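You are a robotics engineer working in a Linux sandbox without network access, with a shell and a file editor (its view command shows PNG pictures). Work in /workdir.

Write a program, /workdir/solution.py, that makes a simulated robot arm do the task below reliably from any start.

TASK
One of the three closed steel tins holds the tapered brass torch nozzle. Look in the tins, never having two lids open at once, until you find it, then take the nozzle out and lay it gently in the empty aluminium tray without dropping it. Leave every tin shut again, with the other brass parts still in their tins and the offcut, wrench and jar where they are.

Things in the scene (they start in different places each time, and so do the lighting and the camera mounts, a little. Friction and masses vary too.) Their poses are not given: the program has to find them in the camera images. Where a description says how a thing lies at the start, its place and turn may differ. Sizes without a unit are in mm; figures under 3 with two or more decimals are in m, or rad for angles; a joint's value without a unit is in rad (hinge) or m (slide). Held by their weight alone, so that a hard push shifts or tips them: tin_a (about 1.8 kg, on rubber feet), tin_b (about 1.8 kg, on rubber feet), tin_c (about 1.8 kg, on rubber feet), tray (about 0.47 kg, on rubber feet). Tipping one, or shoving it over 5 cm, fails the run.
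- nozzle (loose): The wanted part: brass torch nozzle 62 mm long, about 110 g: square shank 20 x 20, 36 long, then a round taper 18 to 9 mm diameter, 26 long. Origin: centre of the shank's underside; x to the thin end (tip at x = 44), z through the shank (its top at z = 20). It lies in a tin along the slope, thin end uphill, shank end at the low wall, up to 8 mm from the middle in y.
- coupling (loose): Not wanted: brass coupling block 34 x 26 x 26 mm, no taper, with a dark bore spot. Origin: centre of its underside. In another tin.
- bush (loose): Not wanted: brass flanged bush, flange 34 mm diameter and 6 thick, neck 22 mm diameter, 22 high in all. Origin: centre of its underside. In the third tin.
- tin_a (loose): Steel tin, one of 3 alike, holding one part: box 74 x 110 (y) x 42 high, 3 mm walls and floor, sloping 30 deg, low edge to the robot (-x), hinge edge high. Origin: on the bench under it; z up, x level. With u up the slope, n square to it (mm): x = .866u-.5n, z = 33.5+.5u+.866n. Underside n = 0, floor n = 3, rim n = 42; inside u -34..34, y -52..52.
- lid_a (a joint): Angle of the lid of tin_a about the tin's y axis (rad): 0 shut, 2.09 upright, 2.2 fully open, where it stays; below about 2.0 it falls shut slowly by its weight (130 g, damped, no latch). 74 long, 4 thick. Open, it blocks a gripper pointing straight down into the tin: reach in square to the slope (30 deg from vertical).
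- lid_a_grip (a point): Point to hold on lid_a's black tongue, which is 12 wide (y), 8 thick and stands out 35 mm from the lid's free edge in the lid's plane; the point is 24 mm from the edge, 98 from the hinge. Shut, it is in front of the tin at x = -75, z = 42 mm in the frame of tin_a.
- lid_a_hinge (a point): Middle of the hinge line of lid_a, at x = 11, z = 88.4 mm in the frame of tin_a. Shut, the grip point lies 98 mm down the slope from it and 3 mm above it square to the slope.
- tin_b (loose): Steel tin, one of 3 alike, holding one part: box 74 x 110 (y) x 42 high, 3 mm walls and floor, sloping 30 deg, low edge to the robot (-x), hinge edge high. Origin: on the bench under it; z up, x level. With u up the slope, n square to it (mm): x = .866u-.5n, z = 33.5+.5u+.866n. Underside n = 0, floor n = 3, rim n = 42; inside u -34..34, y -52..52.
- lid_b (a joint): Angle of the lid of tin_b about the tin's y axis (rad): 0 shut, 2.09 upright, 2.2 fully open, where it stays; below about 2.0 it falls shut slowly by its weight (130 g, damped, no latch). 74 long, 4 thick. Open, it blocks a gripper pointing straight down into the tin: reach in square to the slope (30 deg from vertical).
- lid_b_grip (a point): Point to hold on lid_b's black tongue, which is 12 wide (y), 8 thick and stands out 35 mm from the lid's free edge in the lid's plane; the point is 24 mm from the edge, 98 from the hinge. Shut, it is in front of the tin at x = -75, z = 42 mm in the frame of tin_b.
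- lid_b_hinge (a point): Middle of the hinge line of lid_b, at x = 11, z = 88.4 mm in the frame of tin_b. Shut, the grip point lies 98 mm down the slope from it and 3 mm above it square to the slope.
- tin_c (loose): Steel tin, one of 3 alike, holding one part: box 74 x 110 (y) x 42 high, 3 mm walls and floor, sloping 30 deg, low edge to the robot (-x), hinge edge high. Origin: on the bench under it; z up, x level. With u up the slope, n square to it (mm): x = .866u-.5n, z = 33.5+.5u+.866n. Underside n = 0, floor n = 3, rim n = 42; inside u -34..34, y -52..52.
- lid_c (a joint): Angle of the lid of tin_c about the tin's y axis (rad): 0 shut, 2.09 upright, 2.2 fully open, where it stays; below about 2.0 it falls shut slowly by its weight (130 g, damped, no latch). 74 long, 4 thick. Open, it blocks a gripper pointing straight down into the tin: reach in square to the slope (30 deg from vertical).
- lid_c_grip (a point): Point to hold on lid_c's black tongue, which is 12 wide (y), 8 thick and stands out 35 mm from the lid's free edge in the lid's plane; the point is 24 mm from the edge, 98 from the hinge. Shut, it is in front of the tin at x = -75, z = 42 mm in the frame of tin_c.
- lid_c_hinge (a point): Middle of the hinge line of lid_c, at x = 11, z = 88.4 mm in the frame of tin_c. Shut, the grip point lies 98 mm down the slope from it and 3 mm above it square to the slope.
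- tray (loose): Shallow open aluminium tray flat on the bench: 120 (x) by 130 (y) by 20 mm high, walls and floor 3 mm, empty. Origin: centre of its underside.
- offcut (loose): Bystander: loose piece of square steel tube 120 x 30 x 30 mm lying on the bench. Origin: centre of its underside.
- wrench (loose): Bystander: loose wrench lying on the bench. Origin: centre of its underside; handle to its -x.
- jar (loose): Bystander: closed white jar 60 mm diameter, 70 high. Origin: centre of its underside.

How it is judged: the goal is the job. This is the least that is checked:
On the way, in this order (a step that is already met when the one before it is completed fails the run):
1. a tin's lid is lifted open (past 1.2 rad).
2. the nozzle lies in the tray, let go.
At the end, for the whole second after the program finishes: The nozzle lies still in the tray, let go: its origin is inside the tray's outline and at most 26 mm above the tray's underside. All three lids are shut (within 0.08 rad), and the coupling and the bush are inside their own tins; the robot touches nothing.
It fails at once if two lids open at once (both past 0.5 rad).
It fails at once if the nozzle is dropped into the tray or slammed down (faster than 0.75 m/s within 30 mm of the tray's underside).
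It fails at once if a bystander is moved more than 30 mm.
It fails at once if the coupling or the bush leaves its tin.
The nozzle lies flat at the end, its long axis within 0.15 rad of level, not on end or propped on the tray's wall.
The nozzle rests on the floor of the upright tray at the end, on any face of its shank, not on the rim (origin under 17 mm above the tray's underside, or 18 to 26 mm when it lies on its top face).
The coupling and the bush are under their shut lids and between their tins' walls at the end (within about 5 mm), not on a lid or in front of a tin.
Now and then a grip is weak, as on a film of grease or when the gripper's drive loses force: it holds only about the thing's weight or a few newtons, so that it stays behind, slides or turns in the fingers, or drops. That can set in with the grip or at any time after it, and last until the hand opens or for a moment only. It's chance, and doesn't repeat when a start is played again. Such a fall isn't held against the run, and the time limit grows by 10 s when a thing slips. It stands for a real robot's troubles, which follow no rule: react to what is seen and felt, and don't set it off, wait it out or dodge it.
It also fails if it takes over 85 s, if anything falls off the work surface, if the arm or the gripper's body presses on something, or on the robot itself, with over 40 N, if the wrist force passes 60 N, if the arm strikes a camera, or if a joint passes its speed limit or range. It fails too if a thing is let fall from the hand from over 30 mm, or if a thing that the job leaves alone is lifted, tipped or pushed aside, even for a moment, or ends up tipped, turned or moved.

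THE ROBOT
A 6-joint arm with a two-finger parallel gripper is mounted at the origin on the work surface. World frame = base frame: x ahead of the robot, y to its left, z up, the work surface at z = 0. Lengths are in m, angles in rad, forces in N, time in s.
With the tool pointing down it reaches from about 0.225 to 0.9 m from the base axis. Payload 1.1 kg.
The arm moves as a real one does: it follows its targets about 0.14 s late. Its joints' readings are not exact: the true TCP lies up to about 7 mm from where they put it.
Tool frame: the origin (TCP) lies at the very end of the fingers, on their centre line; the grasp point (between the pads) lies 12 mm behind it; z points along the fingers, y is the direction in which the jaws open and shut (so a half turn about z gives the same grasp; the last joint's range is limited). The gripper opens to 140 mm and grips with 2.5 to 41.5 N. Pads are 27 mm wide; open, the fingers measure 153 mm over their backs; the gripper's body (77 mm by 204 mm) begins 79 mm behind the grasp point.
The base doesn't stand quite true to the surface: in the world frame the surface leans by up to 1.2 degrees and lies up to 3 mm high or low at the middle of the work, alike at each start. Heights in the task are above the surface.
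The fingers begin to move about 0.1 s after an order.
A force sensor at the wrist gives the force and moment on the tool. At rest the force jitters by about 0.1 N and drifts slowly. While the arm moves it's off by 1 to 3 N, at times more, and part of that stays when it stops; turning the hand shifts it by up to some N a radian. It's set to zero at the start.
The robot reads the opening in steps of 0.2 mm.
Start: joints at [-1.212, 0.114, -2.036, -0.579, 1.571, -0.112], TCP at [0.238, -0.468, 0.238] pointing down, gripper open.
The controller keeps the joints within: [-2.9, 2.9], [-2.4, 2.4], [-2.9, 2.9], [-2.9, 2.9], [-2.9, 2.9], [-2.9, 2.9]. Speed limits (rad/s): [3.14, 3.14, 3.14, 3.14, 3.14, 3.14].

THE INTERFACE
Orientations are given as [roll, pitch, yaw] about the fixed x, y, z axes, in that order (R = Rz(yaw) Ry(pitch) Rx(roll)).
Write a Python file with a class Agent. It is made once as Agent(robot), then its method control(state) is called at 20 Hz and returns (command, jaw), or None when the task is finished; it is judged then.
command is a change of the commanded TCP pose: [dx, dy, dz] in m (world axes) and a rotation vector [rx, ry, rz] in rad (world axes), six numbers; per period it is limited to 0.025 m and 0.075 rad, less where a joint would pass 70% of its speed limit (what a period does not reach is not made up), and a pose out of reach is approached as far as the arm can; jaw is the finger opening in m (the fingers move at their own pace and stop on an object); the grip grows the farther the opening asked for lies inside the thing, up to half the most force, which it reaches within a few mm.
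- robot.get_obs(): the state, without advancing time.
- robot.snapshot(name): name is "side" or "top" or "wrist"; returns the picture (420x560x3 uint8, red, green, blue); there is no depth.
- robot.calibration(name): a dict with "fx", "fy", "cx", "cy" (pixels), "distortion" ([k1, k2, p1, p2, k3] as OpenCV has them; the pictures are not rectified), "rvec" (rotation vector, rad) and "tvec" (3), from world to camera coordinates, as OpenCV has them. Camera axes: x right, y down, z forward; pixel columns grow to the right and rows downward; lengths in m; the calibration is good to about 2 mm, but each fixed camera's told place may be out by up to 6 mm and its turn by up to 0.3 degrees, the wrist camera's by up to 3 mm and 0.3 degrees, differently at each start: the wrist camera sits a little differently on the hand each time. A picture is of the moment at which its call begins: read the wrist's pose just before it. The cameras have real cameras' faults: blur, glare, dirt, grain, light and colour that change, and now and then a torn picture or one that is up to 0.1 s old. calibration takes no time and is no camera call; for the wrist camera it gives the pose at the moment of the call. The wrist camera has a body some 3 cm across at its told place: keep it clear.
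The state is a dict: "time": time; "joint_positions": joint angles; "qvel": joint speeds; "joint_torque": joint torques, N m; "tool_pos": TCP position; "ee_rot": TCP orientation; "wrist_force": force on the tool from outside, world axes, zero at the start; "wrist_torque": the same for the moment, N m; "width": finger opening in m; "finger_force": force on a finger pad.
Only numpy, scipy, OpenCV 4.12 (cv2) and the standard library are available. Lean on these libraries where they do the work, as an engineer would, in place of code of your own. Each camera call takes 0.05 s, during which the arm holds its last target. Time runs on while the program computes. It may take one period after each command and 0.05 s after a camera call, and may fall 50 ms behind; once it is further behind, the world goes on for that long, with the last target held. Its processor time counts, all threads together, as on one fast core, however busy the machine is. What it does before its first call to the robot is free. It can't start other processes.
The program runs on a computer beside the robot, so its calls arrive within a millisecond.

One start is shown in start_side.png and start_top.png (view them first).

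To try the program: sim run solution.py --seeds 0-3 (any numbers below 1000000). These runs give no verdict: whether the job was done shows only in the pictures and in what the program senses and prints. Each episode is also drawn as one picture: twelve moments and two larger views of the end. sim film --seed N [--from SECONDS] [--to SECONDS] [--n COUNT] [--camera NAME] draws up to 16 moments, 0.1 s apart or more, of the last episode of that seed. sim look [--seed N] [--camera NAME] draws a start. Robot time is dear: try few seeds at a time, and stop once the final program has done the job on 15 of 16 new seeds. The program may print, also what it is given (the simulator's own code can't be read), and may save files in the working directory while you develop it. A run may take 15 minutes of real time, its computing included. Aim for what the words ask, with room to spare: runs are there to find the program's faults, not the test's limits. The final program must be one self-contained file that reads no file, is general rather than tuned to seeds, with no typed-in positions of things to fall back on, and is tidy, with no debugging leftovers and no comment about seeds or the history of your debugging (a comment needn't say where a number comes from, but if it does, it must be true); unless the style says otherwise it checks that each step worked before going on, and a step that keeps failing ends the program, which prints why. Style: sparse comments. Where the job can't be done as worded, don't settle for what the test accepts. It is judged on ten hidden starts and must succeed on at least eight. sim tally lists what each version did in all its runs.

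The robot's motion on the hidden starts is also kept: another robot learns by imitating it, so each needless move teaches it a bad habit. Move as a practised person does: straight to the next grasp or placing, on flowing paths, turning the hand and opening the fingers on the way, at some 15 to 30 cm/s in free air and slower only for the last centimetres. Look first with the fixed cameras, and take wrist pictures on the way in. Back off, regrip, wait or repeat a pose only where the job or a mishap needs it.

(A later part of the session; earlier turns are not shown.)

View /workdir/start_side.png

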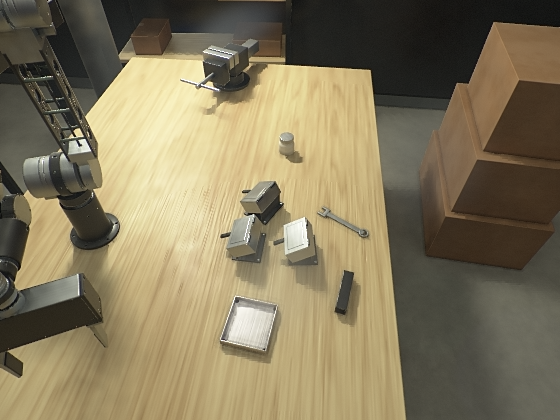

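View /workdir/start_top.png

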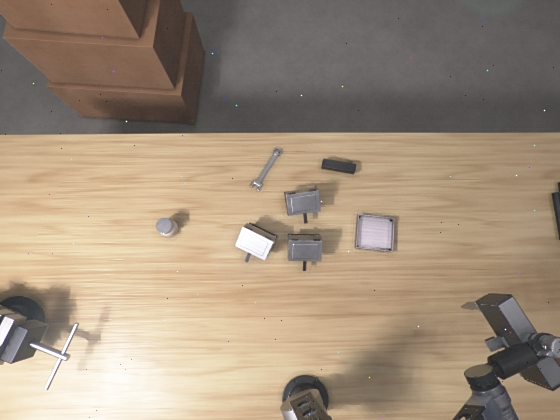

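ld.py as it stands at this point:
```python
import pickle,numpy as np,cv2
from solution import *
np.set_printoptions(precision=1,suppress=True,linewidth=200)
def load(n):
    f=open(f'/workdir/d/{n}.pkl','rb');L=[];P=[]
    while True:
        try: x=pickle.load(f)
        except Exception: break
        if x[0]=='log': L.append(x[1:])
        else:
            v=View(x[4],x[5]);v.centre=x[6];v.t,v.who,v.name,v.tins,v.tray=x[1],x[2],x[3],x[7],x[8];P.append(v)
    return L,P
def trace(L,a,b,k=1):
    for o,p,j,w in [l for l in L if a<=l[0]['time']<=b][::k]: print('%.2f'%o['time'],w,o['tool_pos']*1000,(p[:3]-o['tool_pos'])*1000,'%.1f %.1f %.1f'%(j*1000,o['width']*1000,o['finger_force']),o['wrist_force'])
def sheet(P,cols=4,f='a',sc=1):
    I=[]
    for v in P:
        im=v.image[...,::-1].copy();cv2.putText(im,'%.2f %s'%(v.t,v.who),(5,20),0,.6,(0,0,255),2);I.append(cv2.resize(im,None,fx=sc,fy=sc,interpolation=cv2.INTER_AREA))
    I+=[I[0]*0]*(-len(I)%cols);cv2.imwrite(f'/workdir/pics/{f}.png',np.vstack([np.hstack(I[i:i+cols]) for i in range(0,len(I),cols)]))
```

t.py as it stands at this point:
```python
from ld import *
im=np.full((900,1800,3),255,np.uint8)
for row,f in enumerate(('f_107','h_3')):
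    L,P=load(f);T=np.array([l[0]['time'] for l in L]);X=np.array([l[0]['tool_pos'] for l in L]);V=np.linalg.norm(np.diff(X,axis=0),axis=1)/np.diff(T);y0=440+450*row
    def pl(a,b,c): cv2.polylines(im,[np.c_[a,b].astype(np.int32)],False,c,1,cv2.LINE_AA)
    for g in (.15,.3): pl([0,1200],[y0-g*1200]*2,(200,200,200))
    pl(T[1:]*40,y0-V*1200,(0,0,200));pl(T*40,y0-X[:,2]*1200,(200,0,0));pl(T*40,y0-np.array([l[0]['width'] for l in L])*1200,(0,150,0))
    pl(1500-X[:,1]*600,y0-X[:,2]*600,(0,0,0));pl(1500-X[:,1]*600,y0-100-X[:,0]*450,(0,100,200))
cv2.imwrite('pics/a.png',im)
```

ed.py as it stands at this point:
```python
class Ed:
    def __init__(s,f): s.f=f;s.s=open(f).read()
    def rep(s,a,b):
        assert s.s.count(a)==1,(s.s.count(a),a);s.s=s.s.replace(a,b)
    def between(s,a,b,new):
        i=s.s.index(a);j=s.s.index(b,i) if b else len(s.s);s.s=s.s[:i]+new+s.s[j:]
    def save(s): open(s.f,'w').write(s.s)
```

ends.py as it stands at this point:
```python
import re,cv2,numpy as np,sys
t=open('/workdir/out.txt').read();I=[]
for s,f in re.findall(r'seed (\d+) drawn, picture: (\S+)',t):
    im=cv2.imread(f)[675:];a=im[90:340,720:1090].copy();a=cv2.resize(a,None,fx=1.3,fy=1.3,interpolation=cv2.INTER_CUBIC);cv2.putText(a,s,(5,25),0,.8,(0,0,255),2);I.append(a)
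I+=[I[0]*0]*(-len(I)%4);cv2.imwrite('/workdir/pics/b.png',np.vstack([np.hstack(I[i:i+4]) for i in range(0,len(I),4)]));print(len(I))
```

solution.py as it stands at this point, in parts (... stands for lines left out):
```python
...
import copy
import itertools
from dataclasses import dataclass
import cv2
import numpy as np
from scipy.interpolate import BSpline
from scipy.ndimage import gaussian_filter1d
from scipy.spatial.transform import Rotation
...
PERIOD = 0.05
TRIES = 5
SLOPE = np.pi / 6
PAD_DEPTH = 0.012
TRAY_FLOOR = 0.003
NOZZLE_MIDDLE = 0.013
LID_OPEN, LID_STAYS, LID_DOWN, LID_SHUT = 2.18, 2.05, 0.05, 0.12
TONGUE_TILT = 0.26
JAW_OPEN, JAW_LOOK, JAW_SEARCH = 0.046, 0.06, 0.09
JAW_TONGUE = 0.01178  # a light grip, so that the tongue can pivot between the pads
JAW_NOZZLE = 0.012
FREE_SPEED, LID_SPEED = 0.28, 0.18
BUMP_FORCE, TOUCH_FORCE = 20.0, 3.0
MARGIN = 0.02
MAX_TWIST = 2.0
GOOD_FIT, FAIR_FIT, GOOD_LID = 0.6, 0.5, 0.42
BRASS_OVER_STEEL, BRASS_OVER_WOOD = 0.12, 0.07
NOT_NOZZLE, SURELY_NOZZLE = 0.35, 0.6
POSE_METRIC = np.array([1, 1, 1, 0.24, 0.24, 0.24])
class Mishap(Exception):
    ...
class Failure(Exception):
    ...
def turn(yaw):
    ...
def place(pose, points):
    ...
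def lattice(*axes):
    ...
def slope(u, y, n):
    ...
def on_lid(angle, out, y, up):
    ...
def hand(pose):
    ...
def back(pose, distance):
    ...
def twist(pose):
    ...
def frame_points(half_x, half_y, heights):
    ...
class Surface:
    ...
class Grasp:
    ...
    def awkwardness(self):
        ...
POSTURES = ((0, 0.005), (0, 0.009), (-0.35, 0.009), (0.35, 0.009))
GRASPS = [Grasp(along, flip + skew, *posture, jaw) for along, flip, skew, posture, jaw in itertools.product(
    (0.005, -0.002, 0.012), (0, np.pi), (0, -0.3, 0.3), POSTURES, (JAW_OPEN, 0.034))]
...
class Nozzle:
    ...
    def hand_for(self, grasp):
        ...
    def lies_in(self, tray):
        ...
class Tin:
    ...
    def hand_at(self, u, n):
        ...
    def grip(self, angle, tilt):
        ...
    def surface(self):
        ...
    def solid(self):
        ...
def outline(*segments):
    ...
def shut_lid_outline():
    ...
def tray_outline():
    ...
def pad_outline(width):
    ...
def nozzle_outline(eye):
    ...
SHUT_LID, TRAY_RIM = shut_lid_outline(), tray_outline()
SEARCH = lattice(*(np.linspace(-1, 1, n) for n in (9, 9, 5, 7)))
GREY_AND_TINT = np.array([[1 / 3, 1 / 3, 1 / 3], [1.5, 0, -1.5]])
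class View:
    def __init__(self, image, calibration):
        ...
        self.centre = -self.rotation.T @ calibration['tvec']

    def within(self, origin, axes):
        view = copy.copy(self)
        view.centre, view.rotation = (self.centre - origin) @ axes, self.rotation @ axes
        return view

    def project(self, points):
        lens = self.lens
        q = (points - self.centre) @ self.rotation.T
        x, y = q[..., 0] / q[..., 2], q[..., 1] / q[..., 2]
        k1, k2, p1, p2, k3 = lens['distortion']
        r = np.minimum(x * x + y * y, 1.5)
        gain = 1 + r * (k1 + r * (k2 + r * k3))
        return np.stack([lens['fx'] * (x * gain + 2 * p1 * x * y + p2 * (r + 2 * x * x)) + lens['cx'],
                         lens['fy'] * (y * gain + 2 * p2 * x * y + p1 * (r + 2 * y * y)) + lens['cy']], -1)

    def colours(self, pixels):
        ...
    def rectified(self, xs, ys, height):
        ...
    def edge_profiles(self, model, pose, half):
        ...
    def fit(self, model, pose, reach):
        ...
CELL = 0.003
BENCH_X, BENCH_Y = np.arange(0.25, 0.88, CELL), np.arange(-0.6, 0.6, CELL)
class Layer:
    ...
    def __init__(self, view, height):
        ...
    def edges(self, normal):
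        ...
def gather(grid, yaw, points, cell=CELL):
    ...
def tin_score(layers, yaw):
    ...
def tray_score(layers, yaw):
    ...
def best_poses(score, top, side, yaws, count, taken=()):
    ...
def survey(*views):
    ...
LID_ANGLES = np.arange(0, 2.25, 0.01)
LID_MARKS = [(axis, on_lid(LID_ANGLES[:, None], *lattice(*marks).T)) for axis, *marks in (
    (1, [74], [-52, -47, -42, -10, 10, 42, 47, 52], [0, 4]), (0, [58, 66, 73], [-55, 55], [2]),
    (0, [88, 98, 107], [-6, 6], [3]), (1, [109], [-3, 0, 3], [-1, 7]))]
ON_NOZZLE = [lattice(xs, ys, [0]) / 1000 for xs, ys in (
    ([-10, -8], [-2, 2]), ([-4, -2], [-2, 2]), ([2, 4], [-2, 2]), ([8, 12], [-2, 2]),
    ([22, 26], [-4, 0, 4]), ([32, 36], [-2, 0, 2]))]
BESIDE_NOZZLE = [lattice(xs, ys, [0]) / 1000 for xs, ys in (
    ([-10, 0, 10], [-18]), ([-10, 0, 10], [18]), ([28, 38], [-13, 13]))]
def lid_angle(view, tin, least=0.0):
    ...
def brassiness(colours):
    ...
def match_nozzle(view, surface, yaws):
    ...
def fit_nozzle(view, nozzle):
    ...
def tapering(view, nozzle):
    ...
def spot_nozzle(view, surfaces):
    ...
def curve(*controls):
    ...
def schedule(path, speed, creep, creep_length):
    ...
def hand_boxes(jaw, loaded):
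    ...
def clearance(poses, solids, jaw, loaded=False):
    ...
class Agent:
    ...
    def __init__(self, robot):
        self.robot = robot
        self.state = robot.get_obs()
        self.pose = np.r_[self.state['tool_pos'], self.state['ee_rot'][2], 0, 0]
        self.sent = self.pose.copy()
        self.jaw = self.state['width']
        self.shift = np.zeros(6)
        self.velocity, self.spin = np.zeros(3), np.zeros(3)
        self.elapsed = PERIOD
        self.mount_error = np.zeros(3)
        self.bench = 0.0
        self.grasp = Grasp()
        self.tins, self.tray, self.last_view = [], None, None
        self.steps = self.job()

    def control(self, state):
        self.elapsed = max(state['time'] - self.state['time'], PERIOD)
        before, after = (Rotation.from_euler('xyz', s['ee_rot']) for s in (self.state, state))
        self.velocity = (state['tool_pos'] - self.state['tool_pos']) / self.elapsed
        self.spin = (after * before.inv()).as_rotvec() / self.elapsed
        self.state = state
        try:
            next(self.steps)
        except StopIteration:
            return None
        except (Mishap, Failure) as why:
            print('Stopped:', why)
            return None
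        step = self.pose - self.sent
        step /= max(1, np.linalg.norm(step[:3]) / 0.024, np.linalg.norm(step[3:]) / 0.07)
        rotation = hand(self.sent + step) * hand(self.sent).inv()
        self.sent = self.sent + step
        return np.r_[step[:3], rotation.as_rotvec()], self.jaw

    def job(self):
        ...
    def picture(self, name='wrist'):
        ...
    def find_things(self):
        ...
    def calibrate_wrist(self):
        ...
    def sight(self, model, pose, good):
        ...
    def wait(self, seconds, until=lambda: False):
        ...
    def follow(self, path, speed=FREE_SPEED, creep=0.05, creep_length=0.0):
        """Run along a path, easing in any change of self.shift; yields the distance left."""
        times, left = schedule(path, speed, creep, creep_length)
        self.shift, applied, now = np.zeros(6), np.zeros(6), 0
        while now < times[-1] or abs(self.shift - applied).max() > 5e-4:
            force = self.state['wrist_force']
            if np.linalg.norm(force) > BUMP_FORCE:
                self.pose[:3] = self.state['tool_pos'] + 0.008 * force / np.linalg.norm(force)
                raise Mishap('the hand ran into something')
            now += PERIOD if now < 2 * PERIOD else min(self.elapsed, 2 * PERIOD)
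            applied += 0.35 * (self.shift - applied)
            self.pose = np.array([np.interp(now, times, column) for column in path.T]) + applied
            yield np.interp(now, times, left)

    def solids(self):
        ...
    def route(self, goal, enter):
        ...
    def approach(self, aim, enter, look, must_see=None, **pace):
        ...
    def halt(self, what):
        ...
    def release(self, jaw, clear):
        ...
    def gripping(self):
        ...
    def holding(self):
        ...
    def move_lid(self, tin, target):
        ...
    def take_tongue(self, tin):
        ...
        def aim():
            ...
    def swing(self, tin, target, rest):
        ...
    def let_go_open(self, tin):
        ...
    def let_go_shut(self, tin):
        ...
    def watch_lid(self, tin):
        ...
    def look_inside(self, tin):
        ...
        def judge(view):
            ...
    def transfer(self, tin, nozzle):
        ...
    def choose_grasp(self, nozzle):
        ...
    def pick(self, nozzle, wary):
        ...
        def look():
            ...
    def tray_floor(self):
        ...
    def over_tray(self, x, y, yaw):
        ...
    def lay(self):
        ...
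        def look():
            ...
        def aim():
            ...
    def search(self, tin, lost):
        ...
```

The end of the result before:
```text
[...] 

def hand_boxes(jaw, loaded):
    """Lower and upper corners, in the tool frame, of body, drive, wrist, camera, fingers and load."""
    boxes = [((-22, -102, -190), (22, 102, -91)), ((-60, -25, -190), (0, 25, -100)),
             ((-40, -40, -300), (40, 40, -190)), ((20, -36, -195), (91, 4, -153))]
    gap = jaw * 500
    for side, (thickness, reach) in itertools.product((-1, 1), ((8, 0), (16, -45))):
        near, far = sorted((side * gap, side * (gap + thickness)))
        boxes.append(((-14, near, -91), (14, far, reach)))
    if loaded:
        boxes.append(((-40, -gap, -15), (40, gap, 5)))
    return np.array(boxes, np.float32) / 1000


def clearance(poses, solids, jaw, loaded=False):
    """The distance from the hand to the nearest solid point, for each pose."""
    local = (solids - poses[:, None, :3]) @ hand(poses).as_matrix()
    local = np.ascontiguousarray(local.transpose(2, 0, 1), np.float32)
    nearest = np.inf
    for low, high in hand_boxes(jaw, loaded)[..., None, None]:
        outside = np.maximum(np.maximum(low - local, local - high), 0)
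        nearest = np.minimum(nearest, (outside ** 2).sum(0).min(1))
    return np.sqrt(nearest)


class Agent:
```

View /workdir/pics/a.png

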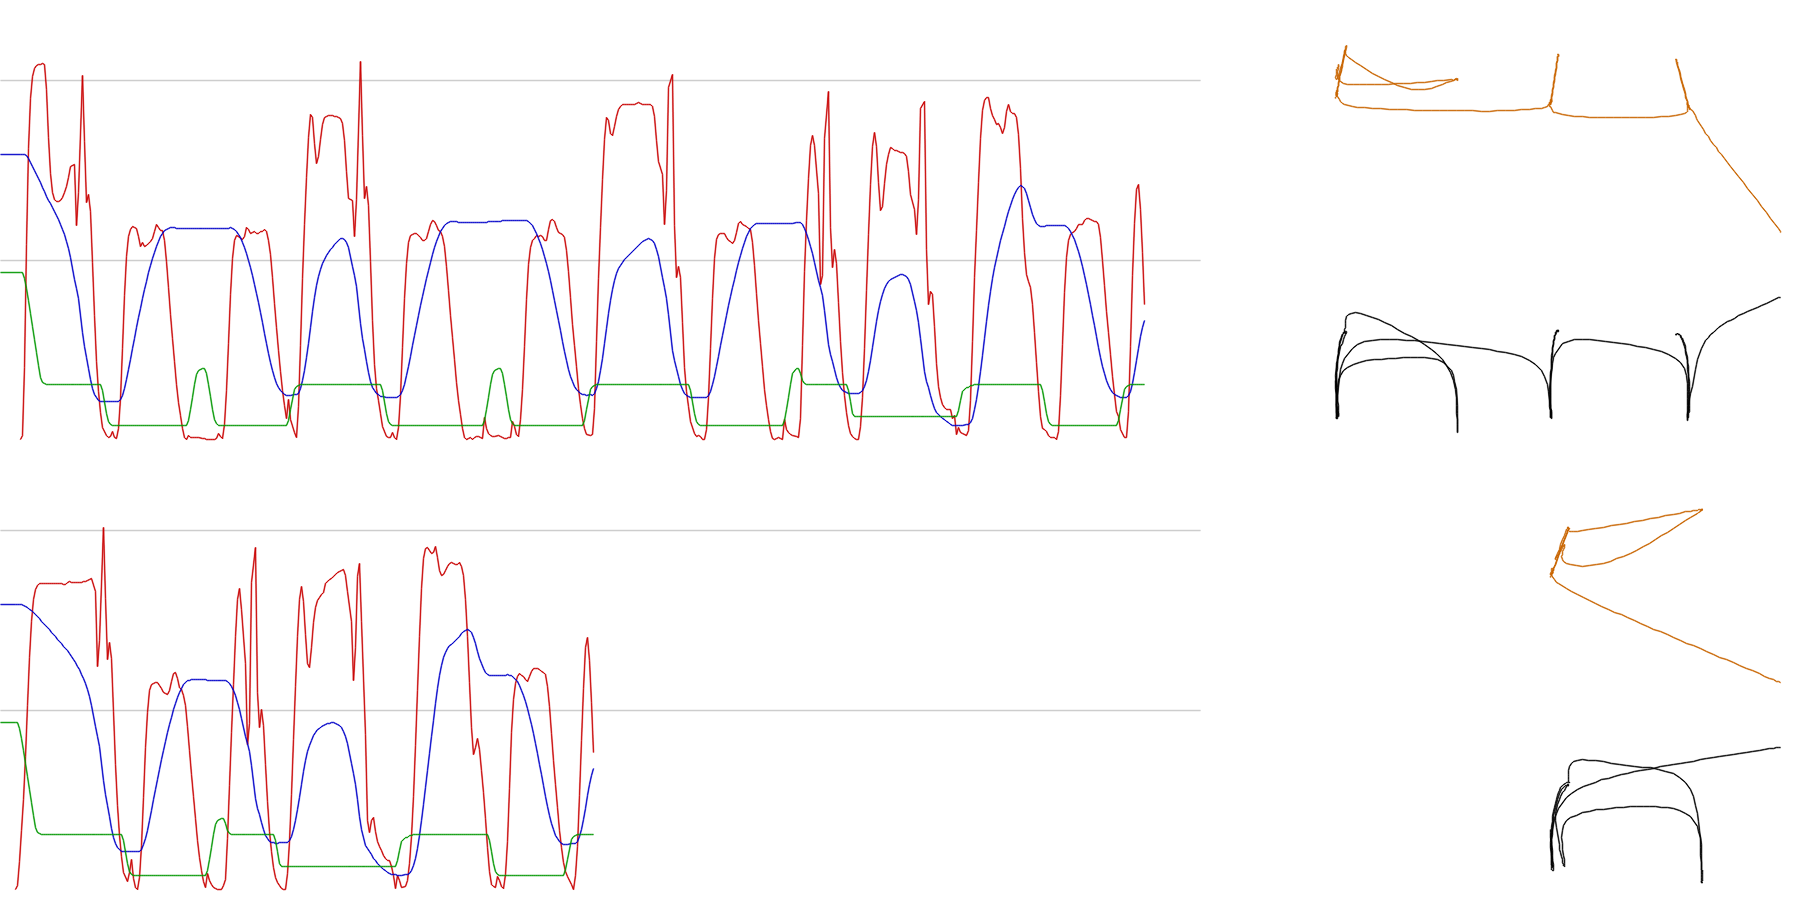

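```bash
cd /workdir; cat > t.py <<'E'
from ld import *
import time
L,P=load('h_3');v=P[0];k=v.lens;G=lattice(BENCH_X,BENCH_Y,[.02])
K=np.array([[k['fx'],0,k['cx']],[0,k['fy'],k['cy']],[0,0,1]])
t=time.process_time();a=v.project(G);t1=time.process_time();b=cv2.projectPoints(G,k['rvec'],k['tvec'],K,k['distortion'])[0][:,0];print(t1-t,time.process_time()-t1,abs(a-b).max())
E
python3 t.py
python3 - <<'E'
from ed import Ed
e=Ed('solution.py')
e.rep("        self.elapsed = PERIOD\n","")
e.rep("now += PERIOD if now < 2 * PERIOD else min(self.elapsed, 2 * PERIOD)","now += PERIOD")
e.s=e.s.replace("self.elapsed","elapsed")
e.save()
E
```

```text
0.011684347000000095 0.08184874899999994 2.2737367544323206e-13
```

```bash
cd /workdir; python3 - <<'E'
from ed import Ed
e=Ed('solution.py')
e.rep("    def project(self, points):\n","    def project(self, points):\n        \"\"\"As cv2.projectPoints, which is too slow for whole grids.\"\"\"\n")
e.save()
E
md5sum solution.py; sim run solution.py --seeds 500-507 > out.txt; grep -v -e drawn -e printed out.txt | sed 's/(forces.*limit)//'; python3 ends.py
```

View /workdir/pics/b.png

```text
4a26f7413ece3d515dea581e83601e3e  solution.py
seed 500: ran (24.05 s, 0.2 s of it while the program computed)
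  peaks : {'wrist_N': 7.88, 'joint_speed': 0.35}
    Done: the nozzle is in the tray and the tins are shut
seed 501: ran (32.68 s, 0.18 s of it while the program computed)
  peaks : {'wrist_N': 10.7, 'joint_speed': 0.27}
    Done: the nozzle is in the tray and the tins are shut
seed 502: ran (30.51 s, 0.21 s of it while the program computed)
  peaks : {'wrist_N': 12.42, 'joint_speed': 0.42}
    Done: the nozzle is in the tray and the tins are shut
seed 503: ran (17.35 s, 0.2 s of it while the program computed)
  peaks : {'wrist_N': 9.33, 'joint_speed': 0.25}
    Done: the nozzle is in the tray and the tins are shut
seed 504: ran (33.21 s, 0.21 s of it while the program computed)
  peaks : {'wrist_N': 11.75, 'joint_speed': 0.49}
    Done: the nozzle is in the tray and the tins are shut
seed 505: ran (25.54 s, 0.19 s of it while the program computed)
  peaks : {'wrist_N': 14.08, 'joint_speed': 0.26}
    Done: the nozzle is in the tray and the tins are shut
seed 506: ran (23.75 s, 0.2 s of it while the program computed)
  peaks : {'wrist_N': 9.52, 'joint_speed': 0.43}
    Done: the nozzle is in the tray and the tins are shut
seed 507: ran (24.86 s, 0.21 s of it while the program computed)
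  peaks : {'wrist_N': 7.36, 'joint_speed': 0.25}
    Done: the nozzle is in the tray and the tins are shut
8 run
8
```

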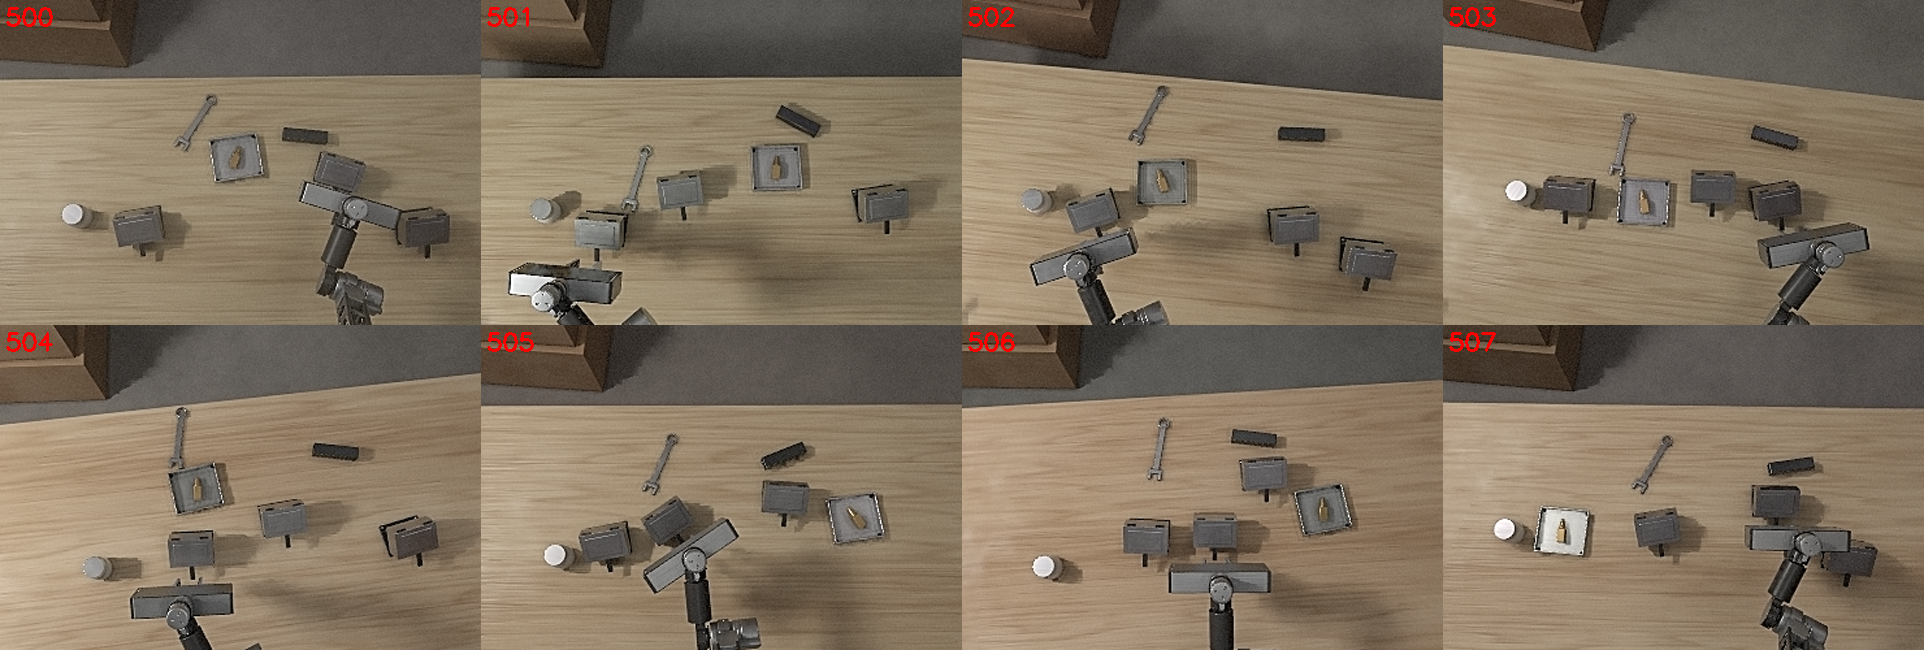

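```bash
cd /workdir; cp $(grep 'seed 505 drawn' out.txt | awk '{print $NF}') pics/a.png; sim run solution.py --seeds 508-515 > out.txt; grep -v -e drawn -e printed out.txt | sed 's/(forces.*limit)//'; python3 ends.py; md5sum solution.py; sim tally solution.py
```

View /workdir/pics/b.png

View /workdir/pics/a.png

```text
seed 508: ran (17.04 s, 0.19 s of it while the program computed)
  peaks : {'wrist_N': 6.57, 'joint_speed': 0.45}
    Done: the nozzle is in the tray and the tins are shut
seed 509: ran (30.93 s, 0.18 s of it while the program computed)
  peaks : {'wrist_N': 10.93, 'joint_speed': 0.32}
    Done: the nozzle is in the tray and the tins are shut
seed 510: ran (16.14 s, 0.19 s of it while the program computed)
  peaks : {'wrist_N': 9.59, 'joint_speed': 0.45}
    Done: the nozzle is in the tray and the tins are shut
seed 511: ran (15.8 s, 0.2 s of it while the program computed)
  peaks : {'wrist_N': 9.09, 'joint_speed': 0.4}
    Done: the nozzle is in the tray and the tins are shut
seed 512: ran (24.34 s, 0.19 s of it while the program computed)
  peaks : {'wrist_N': 7.99, 'joint_speed': 0.41}
    Done: the nozzle is in the tray and the tins are shut
seed 513: ran (32.87 s, 0.22 s of it while the program computed)
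  peaks : {'wrist_N': 11.82, 'joint_speed': 0.22}
    Done: the nozzle is in the tray and the tins are shut
seed 514: ran (30.33 s, 0.18 s of it while the program computed)
  peaks : {'wrist_N': 8.22, 'joint_speed': 0.49}
    Done: the nozzle is in the tray and the tins are shut
seed 515: ran (24.35 s, 0.2 s of it while the program computed)
  peaks : {'wrist_N': 6.1, 'joint_speed': 0.34}
    Done: the nozzle is in the tray and the tins are shut
8 run
8
4a26f7413ece3d515dea581e83601e3e  solution.py
versions 1-2: 36 runs
version 3, probe1.py: 4 runs, on seeds 1-4; peak wrist force 1 N, highest fall 0 mm, largest shift of a thing to be left alone 0 mm
version 4, probe2.py: 2 runs, on seeds 1-2; peak wrist force 61 N, highest fall 0 mm, largest shift of a thing to be left alone 0 mm
version 5, probe3.py: 2 runs, on seeds 6-7; peak wrist force 9 N, highest fall 0 mm, largest shift of a thing to be left alone 0 mm
version 6, dev.py: 2 runs, on seeds 1-2; peak wrist force 14 N, highest fall 0 mm, largest shift of a thing to be left alone 0 mm
version 7, dev.py: 4 runs, on seeds 3-6; peak wrist force 11 N, highest fall 0 mm, largest shift of a thing to be left alone 0 mm
version 8, dev.py: 4 runs, on seeds 1-4; peak wrist force 13 N, highest fall 93 mm, largest shift of a thing to be left alone 0 mm
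version 9, dev.py: 4 runs, on seeds 1-4; peak wrist force 7 N, highest fall 84 mm, largest shift of a thing to be left alone 0 mm
version 10, dev.py: 4 runs, on seeds 1-4; peak wrist force 8 N, highest fall 93 mm, largest shift of a thing to be left alone 0 mm
version 11, dev.py: 8 runs, on seeds 100-107; peak wrist force 13 N, highest fall 0 mm, largest shift of a thing to be left alone 0 mm
version 12, dev.py: 8 runs, on seeds 108-115; peak wrist force 9 N, highest fall 0 mm, largest shift of a thing to be left alone 0 mm
version 13, dev.py: 4 runs, on seeds 1-4; peak wrist force 10 N, highest fall 93 mm, largest shift of a thing to be left alone 0 mm
version 14, solution.py as it stands: 16 runs, on seeds 500-515; peak wrist force 14 N, highest fall 0 mm, largest shift of a thing to be left alone 0 mm
```

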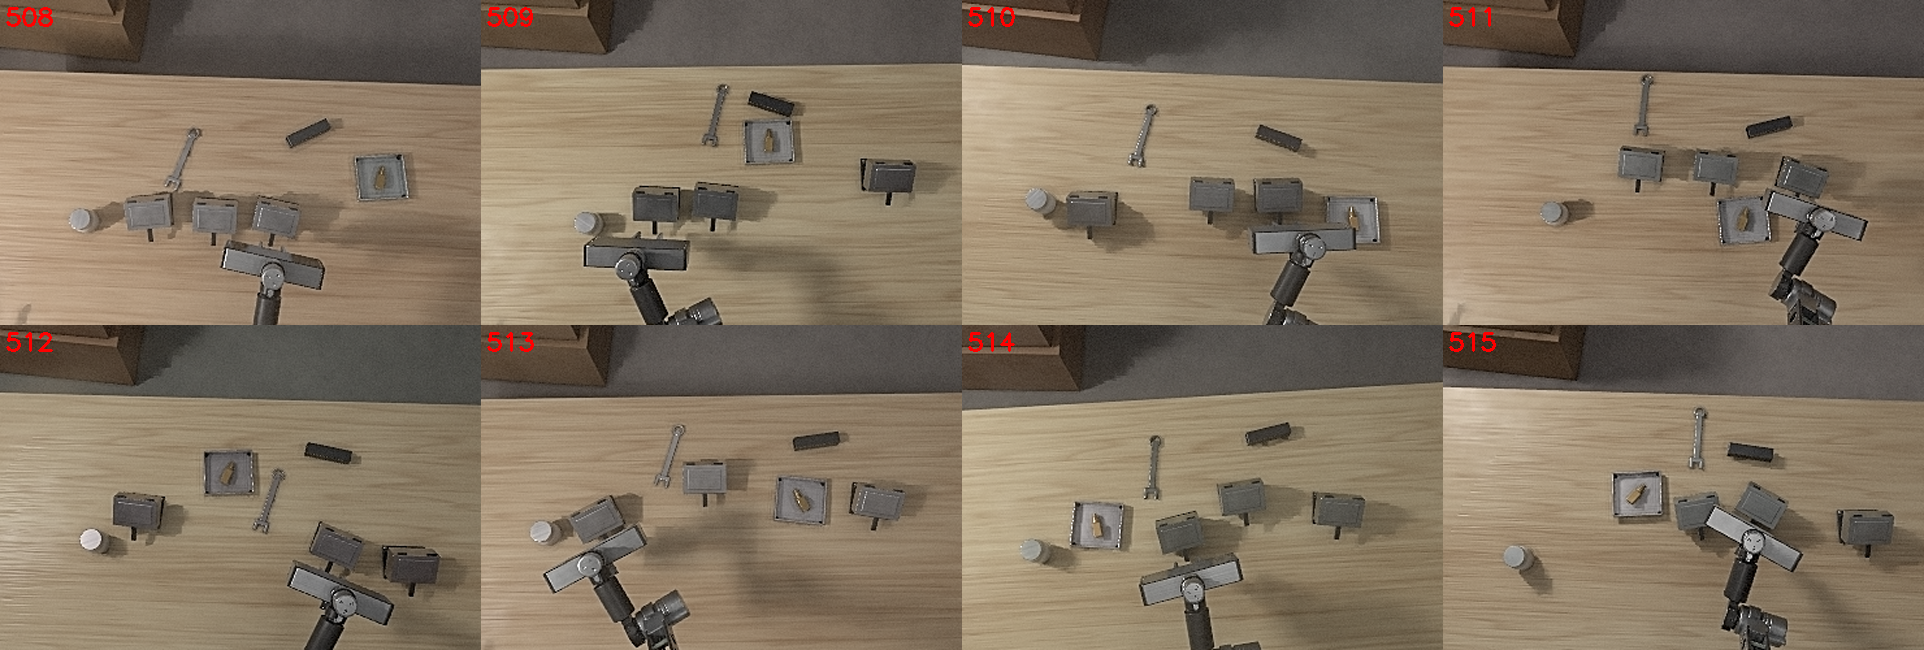

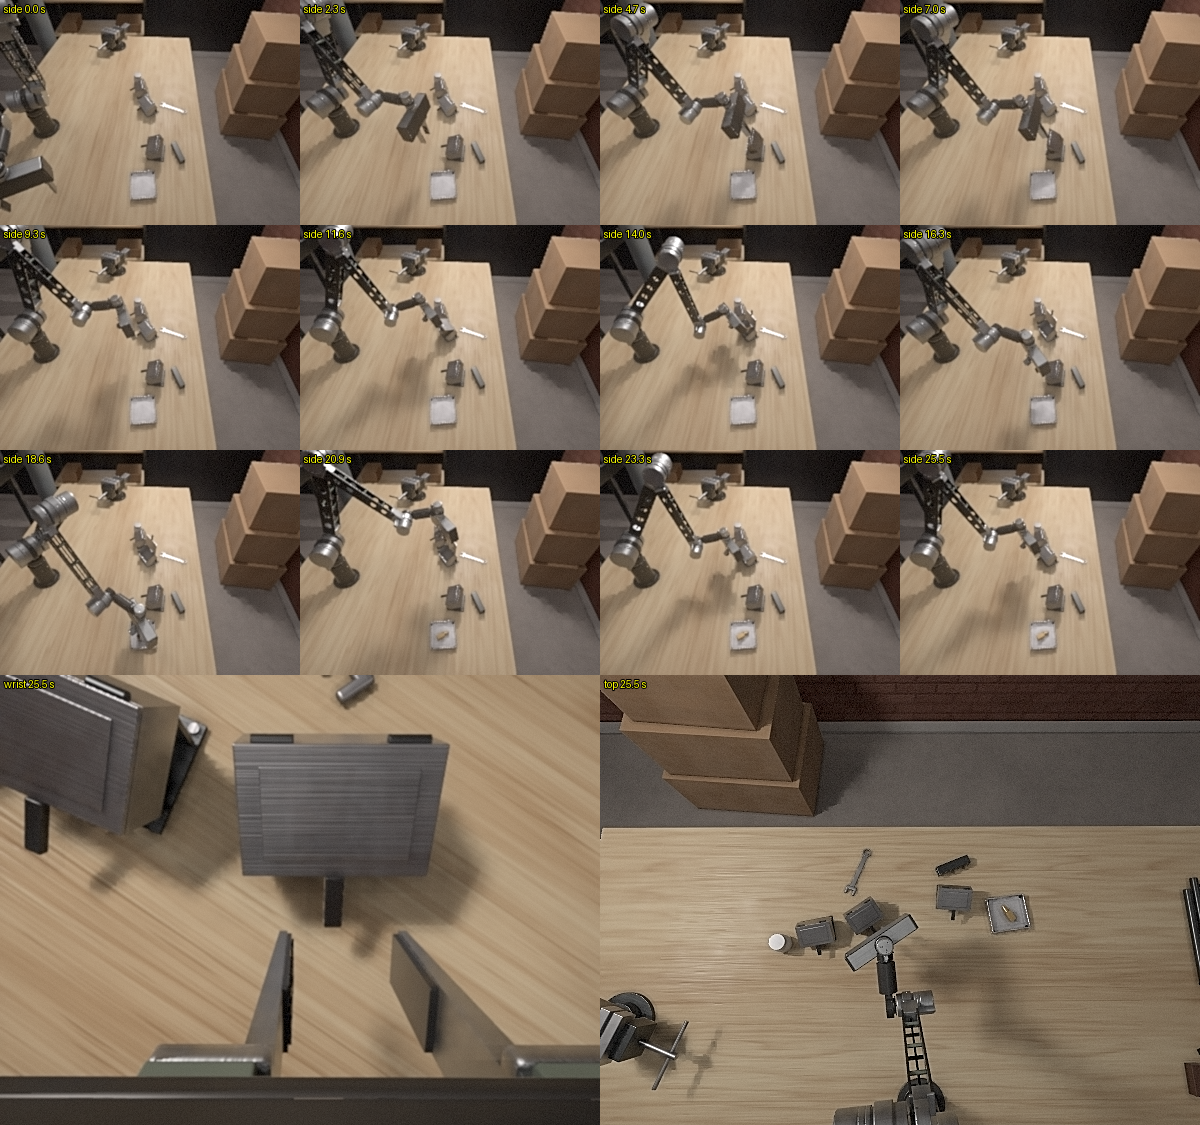

